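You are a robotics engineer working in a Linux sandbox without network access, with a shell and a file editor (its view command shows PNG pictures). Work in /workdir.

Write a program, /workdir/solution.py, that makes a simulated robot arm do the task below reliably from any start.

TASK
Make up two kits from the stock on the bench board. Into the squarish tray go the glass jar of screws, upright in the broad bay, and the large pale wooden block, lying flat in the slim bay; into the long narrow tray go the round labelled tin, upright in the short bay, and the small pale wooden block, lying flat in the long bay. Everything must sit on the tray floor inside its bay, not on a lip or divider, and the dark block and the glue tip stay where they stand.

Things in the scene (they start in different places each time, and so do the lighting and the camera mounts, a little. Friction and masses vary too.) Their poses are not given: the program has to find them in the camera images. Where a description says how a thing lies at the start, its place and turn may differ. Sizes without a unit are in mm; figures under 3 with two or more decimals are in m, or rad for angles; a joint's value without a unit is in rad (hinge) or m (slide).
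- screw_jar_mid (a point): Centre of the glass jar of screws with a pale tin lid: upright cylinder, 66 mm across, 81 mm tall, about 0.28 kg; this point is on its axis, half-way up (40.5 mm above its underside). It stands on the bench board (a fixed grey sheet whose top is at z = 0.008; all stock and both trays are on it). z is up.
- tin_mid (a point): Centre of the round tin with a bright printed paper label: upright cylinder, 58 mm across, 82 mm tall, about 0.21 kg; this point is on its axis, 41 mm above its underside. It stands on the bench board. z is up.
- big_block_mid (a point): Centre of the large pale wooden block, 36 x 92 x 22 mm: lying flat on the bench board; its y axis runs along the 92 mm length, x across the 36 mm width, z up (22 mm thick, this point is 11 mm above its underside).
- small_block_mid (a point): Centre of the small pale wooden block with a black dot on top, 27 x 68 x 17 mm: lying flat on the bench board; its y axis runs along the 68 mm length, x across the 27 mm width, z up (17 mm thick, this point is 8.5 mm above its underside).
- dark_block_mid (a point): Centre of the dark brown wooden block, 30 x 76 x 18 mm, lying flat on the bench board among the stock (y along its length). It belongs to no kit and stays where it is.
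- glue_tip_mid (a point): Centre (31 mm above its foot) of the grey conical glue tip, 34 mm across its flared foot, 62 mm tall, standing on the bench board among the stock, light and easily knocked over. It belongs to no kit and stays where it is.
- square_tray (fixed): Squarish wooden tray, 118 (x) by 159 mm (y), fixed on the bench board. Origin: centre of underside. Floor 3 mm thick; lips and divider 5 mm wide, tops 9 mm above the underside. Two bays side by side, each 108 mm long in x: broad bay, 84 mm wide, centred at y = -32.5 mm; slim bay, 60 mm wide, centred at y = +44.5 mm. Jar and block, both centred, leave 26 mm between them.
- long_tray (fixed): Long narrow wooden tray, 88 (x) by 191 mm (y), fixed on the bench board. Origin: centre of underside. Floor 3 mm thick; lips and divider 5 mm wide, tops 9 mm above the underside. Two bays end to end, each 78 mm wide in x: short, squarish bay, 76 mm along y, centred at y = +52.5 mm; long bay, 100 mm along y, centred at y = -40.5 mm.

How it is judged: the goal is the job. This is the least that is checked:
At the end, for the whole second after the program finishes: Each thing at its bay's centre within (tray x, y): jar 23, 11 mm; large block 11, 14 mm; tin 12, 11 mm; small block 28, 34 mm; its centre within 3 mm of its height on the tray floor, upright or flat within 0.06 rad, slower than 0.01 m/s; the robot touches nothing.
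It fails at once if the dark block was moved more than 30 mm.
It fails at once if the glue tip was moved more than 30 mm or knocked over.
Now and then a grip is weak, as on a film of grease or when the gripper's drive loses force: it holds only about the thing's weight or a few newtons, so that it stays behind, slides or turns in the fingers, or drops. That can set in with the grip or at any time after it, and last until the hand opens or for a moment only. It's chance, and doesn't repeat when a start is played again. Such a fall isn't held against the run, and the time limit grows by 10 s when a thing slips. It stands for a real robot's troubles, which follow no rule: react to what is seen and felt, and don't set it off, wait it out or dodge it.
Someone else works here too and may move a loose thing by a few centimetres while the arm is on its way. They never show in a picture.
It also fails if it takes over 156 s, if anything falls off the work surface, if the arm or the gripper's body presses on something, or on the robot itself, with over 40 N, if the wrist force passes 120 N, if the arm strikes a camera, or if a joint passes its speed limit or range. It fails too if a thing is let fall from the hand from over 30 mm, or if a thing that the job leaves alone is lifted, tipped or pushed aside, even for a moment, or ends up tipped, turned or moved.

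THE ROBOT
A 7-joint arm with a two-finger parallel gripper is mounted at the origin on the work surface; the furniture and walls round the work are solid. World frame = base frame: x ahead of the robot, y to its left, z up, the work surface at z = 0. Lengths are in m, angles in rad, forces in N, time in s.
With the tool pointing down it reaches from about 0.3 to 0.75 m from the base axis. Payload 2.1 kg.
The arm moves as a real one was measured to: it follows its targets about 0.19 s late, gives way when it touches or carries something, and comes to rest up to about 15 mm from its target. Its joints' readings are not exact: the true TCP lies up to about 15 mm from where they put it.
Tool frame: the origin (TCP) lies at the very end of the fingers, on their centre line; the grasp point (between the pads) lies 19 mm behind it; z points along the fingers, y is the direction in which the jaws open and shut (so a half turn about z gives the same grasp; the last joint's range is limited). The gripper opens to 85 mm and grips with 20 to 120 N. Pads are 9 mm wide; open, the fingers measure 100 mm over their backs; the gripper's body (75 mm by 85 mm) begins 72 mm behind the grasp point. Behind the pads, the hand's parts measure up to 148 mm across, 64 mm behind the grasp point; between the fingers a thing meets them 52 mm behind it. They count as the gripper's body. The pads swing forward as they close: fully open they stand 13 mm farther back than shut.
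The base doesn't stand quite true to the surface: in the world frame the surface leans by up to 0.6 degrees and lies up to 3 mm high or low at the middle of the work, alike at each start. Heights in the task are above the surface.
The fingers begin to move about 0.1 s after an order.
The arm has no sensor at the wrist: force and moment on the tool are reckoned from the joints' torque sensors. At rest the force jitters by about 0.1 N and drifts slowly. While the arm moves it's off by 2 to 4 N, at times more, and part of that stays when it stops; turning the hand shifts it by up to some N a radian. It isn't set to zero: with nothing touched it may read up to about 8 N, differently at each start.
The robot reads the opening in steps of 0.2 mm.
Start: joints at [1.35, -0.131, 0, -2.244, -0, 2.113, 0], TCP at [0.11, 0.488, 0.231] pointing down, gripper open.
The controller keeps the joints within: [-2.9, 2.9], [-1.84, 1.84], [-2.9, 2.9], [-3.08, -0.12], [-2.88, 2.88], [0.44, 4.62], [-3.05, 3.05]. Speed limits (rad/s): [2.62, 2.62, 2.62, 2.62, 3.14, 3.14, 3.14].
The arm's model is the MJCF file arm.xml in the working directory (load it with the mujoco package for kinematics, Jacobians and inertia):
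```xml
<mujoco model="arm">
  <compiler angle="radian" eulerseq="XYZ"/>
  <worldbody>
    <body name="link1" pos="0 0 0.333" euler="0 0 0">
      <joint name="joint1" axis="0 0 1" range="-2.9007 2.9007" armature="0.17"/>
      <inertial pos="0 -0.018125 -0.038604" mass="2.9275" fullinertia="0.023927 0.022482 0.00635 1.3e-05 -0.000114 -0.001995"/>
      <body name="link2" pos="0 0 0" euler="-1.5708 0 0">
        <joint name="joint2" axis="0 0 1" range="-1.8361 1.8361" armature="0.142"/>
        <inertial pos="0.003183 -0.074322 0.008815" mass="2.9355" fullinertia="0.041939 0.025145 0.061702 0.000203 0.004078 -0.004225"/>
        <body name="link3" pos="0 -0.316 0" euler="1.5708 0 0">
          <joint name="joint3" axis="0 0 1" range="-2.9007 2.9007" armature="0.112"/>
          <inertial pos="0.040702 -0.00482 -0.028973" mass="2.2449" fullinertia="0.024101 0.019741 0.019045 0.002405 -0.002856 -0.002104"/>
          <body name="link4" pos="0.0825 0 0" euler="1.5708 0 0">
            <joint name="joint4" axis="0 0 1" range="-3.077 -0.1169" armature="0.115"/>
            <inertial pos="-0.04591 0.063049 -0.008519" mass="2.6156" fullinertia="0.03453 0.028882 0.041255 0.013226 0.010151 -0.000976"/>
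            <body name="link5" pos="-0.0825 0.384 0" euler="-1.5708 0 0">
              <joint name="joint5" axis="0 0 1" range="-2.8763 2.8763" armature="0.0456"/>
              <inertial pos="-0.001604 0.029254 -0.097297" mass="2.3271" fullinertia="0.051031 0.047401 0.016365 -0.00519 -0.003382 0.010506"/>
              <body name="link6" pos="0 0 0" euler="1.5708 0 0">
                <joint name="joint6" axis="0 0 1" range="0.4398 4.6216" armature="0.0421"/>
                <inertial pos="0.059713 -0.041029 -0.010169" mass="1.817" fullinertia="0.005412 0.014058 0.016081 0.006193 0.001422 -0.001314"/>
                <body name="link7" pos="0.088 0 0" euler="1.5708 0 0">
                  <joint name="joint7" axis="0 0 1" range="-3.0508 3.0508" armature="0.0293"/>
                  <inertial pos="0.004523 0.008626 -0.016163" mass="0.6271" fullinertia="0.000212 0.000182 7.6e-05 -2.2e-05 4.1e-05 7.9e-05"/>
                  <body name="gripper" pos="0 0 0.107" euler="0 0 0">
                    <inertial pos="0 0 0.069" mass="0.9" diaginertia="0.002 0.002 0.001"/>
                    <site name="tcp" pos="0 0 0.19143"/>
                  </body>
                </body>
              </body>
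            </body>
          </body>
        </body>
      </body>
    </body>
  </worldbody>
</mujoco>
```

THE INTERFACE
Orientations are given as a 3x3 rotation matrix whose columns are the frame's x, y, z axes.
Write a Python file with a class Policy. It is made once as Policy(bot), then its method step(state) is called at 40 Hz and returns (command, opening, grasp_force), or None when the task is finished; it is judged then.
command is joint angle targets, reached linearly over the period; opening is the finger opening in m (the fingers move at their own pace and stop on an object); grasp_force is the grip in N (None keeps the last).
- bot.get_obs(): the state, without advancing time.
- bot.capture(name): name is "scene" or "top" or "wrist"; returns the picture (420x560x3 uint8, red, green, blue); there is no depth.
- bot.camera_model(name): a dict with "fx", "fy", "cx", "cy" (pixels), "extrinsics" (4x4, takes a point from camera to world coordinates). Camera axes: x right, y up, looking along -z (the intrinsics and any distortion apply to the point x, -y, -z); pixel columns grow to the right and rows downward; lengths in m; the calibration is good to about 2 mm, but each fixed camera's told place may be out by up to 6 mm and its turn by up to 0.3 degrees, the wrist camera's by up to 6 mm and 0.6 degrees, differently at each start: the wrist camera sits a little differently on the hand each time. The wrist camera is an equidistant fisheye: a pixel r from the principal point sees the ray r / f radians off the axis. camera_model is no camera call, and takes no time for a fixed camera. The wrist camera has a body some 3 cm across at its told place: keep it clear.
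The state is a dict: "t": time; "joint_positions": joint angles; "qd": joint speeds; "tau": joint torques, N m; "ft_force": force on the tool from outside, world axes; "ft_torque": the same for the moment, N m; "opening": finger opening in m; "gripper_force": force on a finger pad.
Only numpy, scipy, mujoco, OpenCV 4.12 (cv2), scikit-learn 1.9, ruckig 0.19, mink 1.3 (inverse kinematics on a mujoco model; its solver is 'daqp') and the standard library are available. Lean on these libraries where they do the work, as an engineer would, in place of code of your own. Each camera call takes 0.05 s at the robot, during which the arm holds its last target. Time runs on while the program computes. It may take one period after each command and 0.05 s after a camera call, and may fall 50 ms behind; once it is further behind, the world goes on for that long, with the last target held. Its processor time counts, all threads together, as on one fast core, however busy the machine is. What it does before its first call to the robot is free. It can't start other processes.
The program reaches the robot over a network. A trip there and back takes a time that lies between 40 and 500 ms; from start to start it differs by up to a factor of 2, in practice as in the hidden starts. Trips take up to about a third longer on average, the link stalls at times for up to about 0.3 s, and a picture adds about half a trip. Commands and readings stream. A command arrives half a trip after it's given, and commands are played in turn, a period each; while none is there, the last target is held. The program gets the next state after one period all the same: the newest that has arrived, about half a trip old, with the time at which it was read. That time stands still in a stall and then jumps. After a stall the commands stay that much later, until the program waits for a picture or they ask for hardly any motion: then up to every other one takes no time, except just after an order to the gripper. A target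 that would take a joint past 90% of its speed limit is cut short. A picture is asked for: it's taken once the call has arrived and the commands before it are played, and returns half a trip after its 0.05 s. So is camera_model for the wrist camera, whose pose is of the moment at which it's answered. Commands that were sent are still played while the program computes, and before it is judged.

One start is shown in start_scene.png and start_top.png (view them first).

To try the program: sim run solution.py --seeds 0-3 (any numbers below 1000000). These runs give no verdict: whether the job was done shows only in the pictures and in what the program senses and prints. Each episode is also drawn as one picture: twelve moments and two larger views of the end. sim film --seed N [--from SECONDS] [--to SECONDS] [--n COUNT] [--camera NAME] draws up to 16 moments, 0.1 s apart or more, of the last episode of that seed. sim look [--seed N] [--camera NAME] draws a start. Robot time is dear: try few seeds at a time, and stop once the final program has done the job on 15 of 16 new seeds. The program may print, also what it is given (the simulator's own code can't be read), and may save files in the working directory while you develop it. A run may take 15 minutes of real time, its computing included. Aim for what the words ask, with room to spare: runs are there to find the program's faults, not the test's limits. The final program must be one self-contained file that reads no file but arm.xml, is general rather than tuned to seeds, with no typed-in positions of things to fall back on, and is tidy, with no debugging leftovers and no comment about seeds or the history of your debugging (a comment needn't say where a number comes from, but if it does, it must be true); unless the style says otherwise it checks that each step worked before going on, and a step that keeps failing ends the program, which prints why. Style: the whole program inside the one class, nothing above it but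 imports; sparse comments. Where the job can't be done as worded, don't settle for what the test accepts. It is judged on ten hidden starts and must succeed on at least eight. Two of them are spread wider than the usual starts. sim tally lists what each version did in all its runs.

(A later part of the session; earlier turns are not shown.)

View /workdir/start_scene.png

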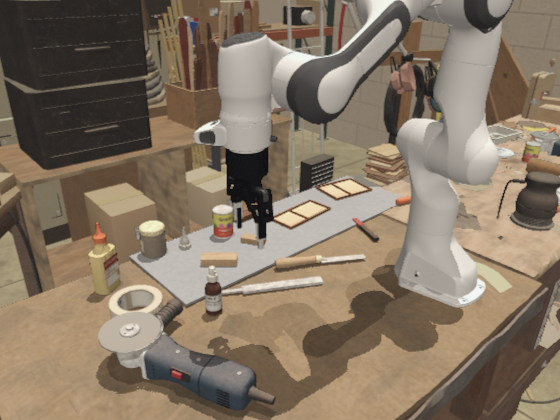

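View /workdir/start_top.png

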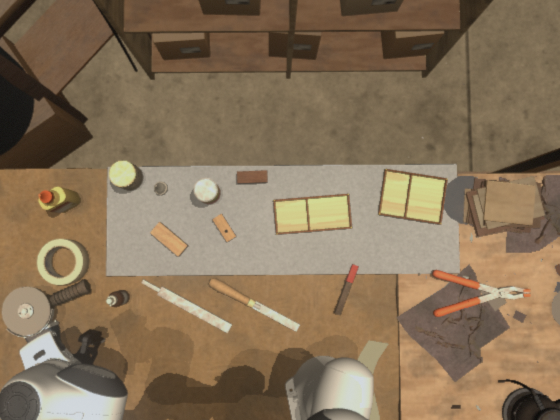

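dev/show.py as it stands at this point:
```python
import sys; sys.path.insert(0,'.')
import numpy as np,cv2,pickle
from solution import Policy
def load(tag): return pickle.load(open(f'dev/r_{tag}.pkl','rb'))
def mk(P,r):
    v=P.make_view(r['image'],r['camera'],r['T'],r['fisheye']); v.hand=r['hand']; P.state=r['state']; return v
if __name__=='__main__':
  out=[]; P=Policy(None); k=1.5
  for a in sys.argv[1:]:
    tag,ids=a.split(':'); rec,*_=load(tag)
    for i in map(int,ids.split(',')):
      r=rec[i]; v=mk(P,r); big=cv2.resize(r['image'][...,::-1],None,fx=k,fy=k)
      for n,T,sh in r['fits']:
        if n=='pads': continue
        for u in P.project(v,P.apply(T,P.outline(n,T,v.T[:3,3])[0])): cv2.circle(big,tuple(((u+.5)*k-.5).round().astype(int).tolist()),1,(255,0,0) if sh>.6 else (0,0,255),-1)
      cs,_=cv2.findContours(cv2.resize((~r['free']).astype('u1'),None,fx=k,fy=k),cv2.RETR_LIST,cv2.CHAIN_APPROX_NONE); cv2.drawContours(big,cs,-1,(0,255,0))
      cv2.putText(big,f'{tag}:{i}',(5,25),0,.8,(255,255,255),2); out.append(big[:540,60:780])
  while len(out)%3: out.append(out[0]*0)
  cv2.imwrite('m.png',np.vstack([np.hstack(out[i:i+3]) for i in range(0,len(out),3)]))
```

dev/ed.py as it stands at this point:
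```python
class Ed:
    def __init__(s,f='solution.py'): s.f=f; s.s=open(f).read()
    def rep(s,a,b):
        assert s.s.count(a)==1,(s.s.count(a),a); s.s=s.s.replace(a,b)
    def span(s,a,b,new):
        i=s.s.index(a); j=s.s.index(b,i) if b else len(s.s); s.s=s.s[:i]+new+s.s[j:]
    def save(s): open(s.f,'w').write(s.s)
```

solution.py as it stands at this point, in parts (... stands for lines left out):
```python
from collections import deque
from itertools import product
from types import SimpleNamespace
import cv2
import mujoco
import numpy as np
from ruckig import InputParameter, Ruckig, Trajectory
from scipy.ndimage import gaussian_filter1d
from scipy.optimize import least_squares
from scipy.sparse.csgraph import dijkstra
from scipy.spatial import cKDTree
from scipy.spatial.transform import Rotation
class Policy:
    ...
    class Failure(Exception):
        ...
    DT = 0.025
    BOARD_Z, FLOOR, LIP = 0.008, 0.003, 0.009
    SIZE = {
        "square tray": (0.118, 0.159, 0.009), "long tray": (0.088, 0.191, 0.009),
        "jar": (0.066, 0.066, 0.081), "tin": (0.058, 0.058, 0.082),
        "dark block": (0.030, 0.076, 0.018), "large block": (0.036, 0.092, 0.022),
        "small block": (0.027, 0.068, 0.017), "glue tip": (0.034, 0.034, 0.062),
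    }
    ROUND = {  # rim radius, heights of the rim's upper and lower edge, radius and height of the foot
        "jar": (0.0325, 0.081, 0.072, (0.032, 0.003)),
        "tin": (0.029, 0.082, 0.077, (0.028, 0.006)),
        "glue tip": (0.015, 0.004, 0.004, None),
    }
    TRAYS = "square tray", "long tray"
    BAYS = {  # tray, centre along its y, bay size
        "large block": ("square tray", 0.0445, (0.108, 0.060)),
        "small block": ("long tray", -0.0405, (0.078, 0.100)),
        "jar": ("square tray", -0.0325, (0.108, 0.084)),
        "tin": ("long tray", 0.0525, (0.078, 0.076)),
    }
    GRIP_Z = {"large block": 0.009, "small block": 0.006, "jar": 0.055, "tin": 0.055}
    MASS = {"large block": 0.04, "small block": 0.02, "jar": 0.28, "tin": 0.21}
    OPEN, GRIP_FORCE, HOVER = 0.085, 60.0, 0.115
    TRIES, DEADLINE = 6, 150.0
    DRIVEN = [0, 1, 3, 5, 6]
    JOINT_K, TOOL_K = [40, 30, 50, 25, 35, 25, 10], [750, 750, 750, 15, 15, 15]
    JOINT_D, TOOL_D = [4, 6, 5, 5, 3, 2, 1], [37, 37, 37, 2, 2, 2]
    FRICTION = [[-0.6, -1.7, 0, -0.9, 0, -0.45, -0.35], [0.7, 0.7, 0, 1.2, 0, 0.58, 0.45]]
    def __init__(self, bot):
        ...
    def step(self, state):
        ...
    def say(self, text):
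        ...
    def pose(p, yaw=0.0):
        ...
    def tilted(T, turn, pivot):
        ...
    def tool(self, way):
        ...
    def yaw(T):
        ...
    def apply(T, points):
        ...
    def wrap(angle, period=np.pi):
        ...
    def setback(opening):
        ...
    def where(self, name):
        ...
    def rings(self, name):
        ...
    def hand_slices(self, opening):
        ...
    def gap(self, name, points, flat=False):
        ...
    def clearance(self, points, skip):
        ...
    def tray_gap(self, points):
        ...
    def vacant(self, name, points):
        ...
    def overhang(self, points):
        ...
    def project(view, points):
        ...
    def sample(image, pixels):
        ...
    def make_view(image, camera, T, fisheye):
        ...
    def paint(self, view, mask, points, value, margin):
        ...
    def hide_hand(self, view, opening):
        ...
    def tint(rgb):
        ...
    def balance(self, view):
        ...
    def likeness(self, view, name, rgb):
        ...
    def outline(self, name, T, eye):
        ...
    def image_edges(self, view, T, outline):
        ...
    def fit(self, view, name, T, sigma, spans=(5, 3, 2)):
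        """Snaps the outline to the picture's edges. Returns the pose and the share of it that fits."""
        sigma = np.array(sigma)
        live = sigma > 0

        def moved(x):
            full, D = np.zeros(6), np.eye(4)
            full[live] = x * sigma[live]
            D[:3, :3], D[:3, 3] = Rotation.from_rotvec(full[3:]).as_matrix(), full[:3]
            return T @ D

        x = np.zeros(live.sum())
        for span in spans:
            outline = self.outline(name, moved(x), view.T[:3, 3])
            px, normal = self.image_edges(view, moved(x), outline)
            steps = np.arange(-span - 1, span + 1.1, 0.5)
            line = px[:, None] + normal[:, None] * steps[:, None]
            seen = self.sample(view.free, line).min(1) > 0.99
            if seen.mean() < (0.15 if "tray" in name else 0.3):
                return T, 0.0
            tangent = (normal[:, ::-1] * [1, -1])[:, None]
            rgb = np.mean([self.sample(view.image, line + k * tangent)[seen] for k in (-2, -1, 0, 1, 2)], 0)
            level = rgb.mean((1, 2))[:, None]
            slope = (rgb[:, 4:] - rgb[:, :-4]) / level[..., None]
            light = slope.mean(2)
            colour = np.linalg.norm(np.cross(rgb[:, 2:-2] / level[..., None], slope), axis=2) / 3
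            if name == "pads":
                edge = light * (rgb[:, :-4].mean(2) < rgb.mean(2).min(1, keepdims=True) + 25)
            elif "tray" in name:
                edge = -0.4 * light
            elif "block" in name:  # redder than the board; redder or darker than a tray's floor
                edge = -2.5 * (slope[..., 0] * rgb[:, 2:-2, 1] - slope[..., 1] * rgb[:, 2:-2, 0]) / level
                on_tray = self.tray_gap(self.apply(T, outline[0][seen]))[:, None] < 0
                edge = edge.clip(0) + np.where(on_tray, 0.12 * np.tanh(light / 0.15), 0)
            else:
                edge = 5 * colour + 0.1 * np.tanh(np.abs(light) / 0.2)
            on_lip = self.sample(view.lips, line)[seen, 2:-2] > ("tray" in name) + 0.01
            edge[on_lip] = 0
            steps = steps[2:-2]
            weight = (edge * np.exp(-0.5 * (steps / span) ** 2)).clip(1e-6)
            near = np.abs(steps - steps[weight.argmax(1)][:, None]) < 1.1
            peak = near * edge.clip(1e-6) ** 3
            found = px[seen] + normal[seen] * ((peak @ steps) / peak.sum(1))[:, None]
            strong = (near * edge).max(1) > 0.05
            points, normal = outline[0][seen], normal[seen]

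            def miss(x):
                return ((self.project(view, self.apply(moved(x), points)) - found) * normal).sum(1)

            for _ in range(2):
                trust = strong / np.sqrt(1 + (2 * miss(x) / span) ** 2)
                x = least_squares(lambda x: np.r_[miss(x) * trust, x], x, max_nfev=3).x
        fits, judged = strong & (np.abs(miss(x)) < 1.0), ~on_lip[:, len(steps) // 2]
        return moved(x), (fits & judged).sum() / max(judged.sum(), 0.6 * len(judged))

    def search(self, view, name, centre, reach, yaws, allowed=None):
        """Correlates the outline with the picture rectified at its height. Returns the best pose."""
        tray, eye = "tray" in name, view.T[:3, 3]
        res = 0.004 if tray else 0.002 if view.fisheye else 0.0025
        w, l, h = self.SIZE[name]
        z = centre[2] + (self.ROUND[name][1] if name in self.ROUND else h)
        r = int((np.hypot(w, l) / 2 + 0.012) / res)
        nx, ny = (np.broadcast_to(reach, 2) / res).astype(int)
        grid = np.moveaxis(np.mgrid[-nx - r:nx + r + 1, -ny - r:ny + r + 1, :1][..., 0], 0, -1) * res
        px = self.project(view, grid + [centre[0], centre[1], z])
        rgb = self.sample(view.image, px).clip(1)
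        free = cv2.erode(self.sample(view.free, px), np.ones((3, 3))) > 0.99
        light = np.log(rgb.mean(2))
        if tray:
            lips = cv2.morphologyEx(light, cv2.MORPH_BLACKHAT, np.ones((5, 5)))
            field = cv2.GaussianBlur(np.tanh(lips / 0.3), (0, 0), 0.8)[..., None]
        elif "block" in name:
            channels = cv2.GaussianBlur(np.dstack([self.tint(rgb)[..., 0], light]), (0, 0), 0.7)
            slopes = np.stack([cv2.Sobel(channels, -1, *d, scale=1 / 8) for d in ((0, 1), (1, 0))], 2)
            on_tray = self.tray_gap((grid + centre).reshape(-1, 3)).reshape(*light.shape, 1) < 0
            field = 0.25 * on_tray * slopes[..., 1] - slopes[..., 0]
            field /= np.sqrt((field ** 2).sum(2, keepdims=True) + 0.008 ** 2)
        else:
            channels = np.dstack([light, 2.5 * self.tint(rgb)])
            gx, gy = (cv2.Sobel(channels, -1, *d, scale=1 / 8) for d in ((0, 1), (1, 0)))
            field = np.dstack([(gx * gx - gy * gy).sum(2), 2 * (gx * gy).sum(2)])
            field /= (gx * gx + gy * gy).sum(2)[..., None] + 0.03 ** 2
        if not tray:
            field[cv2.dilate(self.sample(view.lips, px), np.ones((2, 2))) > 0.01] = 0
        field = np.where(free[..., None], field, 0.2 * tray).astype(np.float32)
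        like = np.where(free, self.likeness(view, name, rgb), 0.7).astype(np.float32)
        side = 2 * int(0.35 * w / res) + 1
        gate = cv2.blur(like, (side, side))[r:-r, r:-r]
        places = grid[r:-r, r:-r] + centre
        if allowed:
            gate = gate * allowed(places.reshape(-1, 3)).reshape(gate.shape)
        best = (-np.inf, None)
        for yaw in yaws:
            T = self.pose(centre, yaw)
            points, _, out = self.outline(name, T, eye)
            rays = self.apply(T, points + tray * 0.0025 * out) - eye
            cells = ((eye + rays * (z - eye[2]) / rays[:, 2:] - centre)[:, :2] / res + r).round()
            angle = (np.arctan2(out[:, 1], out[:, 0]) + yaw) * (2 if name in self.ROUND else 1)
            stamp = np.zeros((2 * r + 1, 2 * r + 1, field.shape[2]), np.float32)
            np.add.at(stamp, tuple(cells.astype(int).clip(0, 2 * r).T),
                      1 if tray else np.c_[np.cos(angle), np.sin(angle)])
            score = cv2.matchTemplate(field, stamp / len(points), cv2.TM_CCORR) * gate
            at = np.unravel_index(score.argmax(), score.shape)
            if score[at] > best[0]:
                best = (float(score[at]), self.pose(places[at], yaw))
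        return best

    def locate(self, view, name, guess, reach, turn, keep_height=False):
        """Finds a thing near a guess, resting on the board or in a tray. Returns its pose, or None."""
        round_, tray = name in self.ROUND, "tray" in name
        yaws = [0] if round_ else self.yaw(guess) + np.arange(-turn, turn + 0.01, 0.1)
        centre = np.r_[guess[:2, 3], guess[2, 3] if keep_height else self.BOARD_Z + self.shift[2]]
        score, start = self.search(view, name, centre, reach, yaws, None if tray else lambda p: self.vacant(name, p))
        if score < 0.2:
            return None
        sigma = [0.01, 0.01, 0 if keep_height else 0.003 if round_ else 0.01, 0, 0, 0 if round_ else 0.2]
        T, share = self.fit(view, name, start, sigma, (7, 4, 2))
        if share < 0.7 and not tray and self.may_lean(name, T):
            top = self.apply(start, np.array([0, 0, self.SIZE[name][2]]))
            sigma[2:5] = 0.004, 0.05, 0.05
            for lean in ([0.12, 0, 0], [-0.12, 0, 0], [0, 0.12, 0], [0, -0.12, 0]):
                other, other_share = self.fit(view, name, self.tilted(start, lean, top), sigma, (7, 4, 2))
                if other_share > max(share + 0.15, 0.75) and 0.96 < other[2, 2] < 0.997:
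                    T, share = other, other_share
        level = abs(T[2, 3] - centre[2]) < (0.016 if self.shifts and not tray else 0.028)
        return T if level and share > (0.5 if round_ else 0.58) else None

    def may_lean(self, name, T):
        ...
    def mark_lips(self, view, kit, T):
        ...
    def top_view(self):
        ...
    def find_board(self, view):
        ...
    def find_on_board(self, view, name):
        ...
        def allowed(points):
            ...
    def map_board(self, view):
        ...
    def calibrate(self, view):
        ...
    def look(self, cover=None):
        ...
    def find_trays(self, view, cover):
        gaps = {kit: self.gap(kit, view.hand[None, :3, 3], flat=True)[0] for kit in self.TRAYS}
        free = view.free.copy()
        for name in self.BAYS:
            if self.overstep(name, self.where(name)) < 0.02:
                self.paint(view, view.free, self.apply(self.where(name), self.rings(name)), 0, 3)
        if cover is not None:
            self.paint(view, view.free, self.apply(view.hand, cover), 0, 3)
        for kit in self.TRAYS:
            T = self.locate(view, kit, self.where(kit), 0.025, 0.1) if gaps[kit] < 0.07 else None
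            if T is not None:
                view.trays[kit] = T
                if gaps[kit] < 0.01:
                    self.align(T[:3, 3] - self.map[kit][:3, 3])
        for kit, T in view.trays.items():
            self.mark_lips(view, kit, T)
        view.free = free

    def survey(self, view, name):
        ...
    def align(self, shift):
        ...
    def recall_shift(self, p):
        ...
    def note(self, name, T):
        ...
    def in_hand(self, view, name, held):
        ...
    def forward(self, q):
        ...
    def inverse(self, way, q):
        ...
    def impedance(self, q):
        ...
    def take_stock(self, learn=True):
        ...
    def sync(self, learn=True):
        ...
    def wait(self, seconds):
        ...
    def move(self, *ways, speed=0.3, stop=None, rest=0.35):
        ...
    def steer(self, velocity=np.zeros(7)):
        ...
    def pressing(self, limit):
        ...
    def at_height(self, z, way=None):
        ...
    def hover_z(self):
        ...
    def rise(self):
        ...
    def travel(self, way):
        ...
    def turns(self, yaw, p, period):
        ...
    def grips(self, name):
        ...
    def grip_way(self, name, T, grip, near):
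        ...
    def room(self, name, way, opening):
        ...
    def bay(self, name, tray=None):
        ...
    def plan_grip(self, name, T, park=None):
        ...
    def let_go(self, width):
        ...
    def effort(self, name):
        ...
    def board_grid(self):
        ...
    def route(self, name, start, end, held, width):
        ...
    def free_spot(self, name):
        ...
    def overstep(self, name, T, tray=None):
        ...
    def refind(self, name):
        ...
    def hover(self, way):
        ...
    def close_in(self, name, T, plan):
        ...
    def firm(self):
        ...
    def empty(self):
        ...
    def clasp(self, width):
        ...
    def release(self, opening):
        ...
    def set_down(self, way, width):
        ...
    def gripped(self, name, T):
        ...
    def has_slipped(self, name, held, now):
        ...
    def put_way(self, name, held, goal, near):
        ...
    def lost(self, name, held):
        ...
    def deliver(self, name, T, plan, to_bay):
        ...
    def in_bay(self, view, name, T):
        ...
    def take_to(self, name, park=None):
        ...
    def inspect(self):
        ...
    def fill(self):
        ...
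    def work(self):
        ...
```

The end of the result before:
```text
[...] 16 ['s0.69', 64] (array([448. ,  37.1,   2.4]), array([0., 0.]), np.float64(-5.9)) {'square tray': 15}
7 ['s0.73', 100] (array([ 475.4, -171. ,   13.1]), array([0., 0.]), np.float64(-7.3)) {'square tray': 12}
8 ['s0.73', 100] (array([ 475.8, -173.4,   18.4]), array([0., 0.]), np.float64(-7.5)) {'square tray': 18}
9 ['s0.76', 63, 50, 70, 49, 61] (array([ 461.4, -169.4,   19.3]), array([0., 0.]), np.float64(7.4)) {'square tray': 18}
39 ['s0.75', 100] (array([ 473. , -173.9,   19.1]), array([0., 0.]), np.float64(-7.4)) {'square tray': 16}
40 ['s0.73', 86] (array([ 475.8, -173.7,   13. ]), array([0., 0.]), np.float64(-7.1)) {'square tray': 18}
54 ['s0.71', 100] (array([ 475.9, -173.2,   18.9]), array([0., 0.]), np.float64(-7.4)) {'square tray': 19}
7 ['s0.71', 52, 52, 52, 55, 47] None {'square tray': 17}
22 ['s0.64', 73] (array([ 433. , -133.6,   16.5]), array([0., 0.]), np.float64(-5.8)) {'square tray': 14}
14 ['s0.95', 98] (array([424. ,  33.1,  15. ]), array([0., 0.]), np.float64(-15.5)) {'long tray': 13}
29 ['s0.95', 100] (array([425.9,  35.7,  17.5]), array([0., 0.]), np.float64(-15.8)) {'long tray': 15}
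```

```bash
cd /workdir; python - <<'E'
import sys; sys.path.insert(0,'dev')
from show import *
out=[]
for tag,ids in (('251',(7,10)),('b',(9,40)),('a',(7,22))):
  rec,*_=load(tag)
  for i in ids:
    r=rec[i]; im=r['image']; f=cv2.GaussianBlur(im.astype('f4')+8,(0,0),.8)
    c=lambda x:cv2.cvtColor(np.clip(128+(x-np.median(x[150:250,270:330]))*700,0,255).astype('u1'),cv2.COLOR_GRAY2BGR)[110:340,220:380]
    out.append(cv2.resize(np.hstack([(255*(im[110:340,220:380,::-1]/255)**.7).astype('u1'),c(np.log(f[...,0]/f[...,1])),c(np.log(f[...,1]/f[...,2]))]),None,fx=2,fy=2))
cv2.imwrite('m2.png',np.vstack([np.hstack(out[i:i+2]) for i in range(0,6,2)]))
E
```

View /workdir/m2.png

View /workdir/m.png

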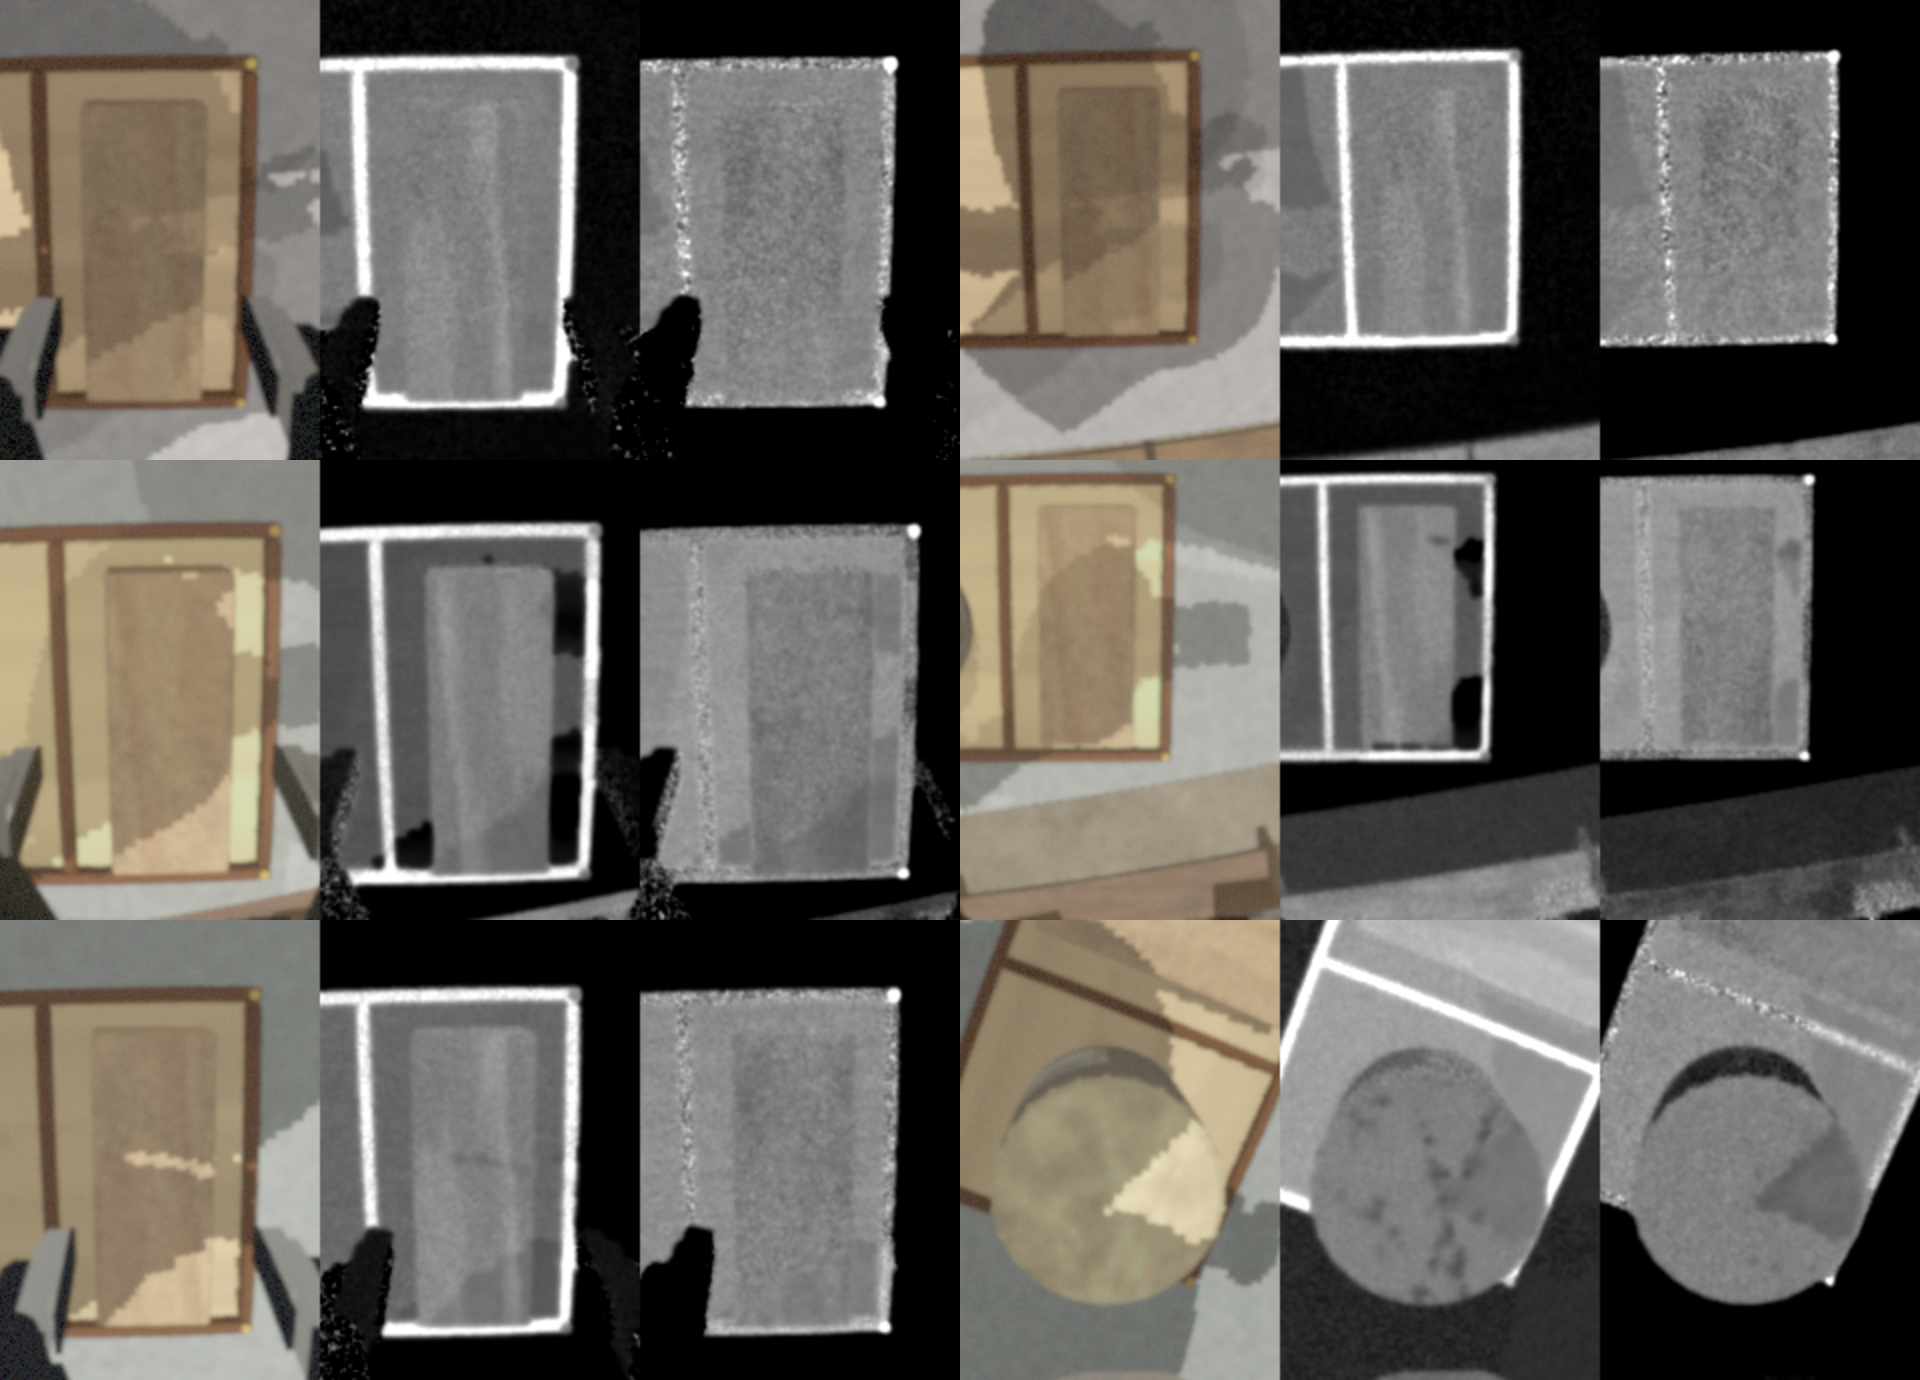

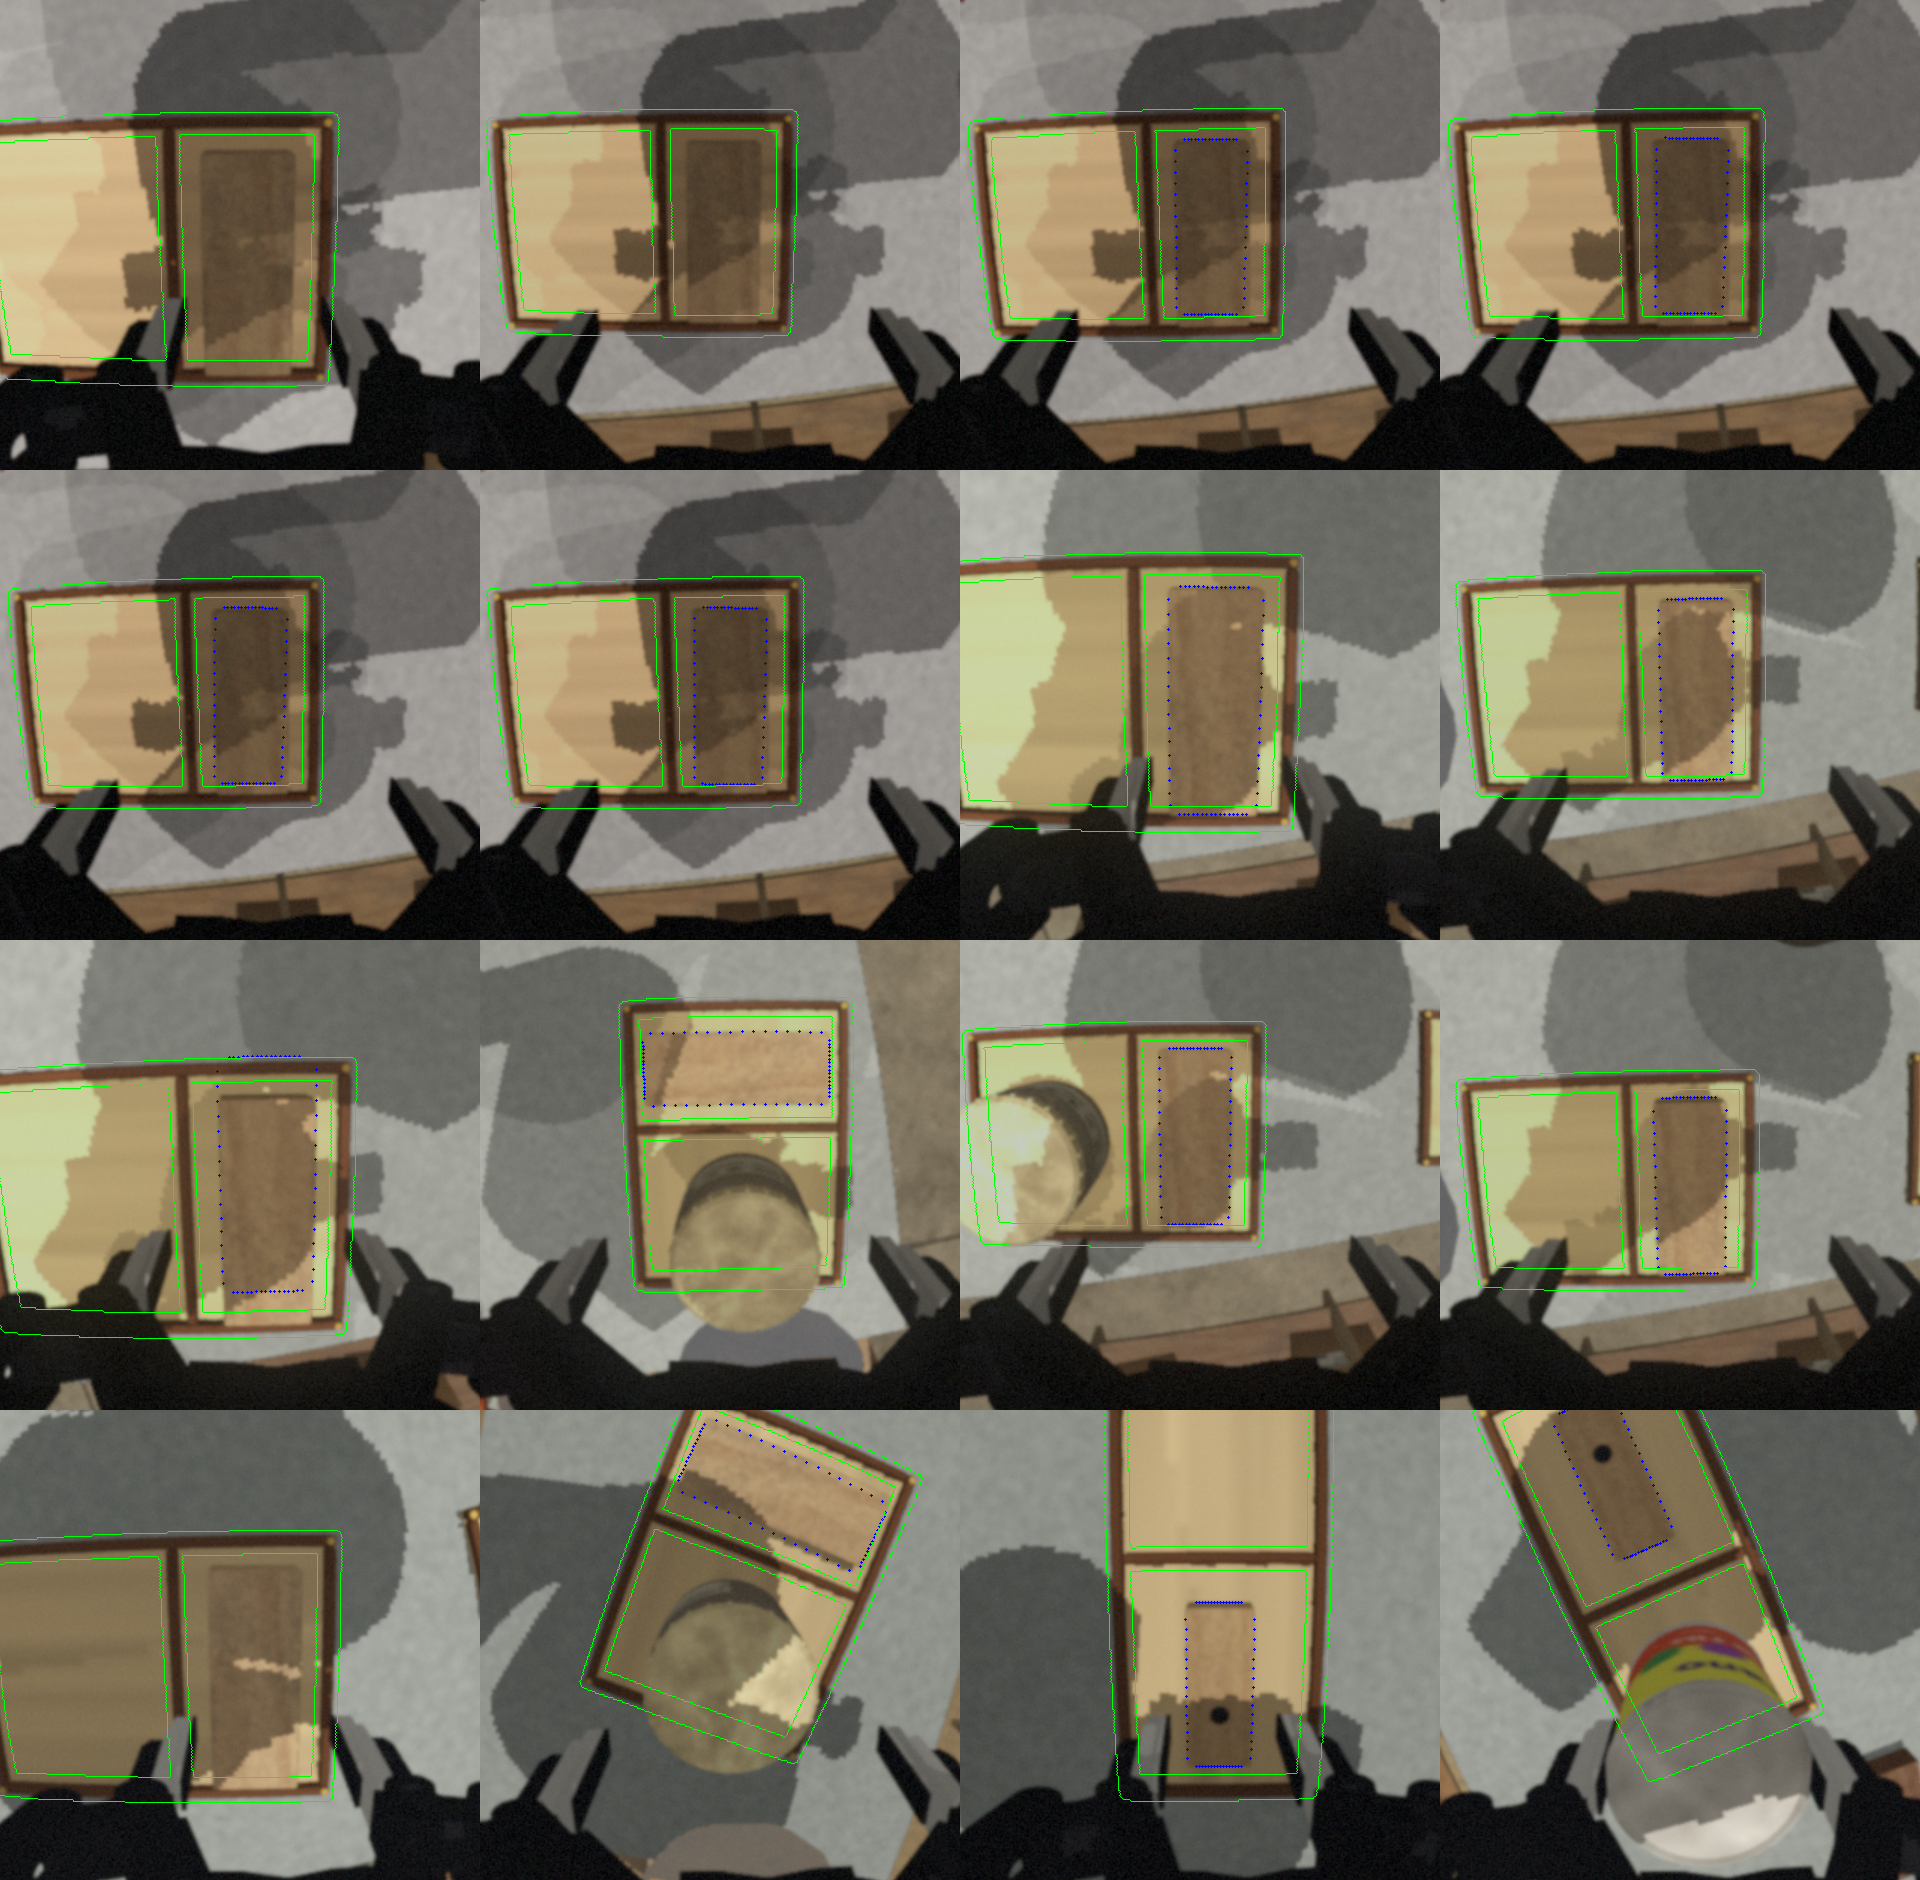

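```bash
cd /workdir; python - <<'E'
import sys; sys.path.insert(0,'dev')
from ed import Ed
e=Ed(); rep,span=e.rep,e.span
rep("strong = (near * edge).max(1) > 0.05\n","judged = ~on_lip[:, len(steps) // 2 - 2:len(steps) // 2 + 3].any(1)\n            strong = judged & ((near * edge).max(1) > 0.05)\n")
span("        fits, judged = strong","    def search(",'''        return moved(x), (strong & (np.abs(miss(x)) < 1.0)).sum() / max(judged.sum(), 0.55 * len(judged))

''')
span("        if not tray:\n            field[","        like = ",'''        unknown = ~free if tray else ~free | (cv2.dilate(self.sample(view.lips, px), np.ones((3, 3))) > 0.01)
        field = np.dstack([field * ~unknown[..., None], (0.2 if tray else 0.4) * unknown]).astype(np.float32)
''')
rep("1 if tray else np.c_[np.cos(angle), np.sin(angle)])","1 if tray else np.c_[np.cos(angle), np.sin(angle), np.ones_like(angle)])")
rep('''        sigma = [0.01, 0.01, 0 if keep_height''','''        for kit, T in view.trays.items():
            if not tray and not keep_height and self.gap(kit, start[None, :3, 3], flat=True)[0] < -0.015:
                start[2, 3], keep_height = T[2, 3] + self.FLOOR, True
        sigma = [0.01, 0.01, 0 if keep_height''')
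e.save()
E
python dev/replay.py 251:7,8,10,12,14,16:L b:7,8,9,39,40,54:L a:7,22:L a:14,29:S 8005:28,29:T b:38:T b:39,46,48:J | cut -d' ' -f2-
```

```text
7 ['s0.79', 98] (array([446.1,  39. ,  18.2]), array([0., 0.]), np.float64(-7.7)) {'square tray': 15}
8 ['s0.78', 100] (array([446.9,  37.7,  18.5]), array([0., 0.]), np.float64(-7.5)) {'square tray': 15}
10 ['s0.78', 93] (array([446.6,  37.6,  18.5]), array([0., 0.]), np.float64(-7.7)) {'square tray': 15}
12 ['s0.78', 100] (array([446.6,  37.7,  18.5]), array([0., 0.]), np.float64(-7.7)) {'square tray': 15}
14 ['s0.79', 89] (array([446.6,  37.6,  18.4]), array([0., 0.]), np.float64(-7.8)) {'square tray': 15}
16 ['s0.78', 100] (array([447. ,  37.7,  18.4]), array([0., 0.]), np.float64(-7.3)) {'square tray': 15}
7 ['s0.81', 100] (array([ 475.3, -171. ,   15.3]), array([0., 0.]), np.float64(-7.2)) {'square tray': 12}
8 ['s0.81', 100] (array([ 475.7, -173.5,   21.3]), array([0., 0.]), np.float64(-7.4)) {'square tray': 18}
9 ['s0.81', 100] (array([ 476.2, -171.8,   21.1]), array([0., 0.]), np.float64(-7.5)) {'square tray': 18}
39 ['s0.80', 100] (array([ 473.1, -173.9,   18.6]), array([0., 0.]), np.float64(-7.4)) {'square tray': 16}
40 ['s0.82', 98] (array([ 475.7, -173.5,   21.3]), array([0., 0.]), np.float64(-7.0)) {'square tray': 18}
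54 ['s0.80', 100] (array([ 475.6, -173.2,   21.5]), array([0., 0.]), np.float64(-7.1)) {'square tray': 19}
7 ['s0.76', 100] (array([ 436.2, -130.4,   19.8]), array([0., 0.]), np.float64(-7.0)) {'square tray': 17}
22 ['s0.70', 75] (array([ 433.2, -133.2,   16.9]), array([0., 0.]), np.float64(-6.1)) {'square tray': 14}
14 ['s0.95', 100] (array([423.9,  33.5,  16.2]), array([0., 0.]), np.float64(-15.9)) {'long tray': 13}
29 ['s0.95', 100] (array([425.8,  35.8,  18.3]), array([0., 0.]), np.float64(-15.7)) {'long tray': 15}
28 ['s0.74', 71] (array([476.2,  59.1,  19.6]), array([0., 0.]), np.float64(-5.2)) {'long tray': 17}
29 ['s0.77', 95] (array([475.1,  59.1,  18.4]), array([0., 0.]), np.float64(-5.4)) {'long tray': 15}
38 ['s0.64', 83] (array([490.2, 107.8,  18.7]), array([0., 0.]), np.float64(-7.3)) {'long tray': 16}
39 ['s0.67', 75] (array([ 462.2, -251.6,   18.6]), array([0., 0.]), np.float64(-8.6)) {'square tray': 16}
46 ['s0.65', 78] (array([ 457.7, -239.9,   19. ]), array([0., 0.]), np.float64(-1.3)) {'square tray': 16}
48 ['s0.59', 60, 84, 52, 92, 94] (array([ 458.1, -229.3,   18. ]), array([  0.3, -11.1]), np.float64(7.7)) {'square tray': 16}
```

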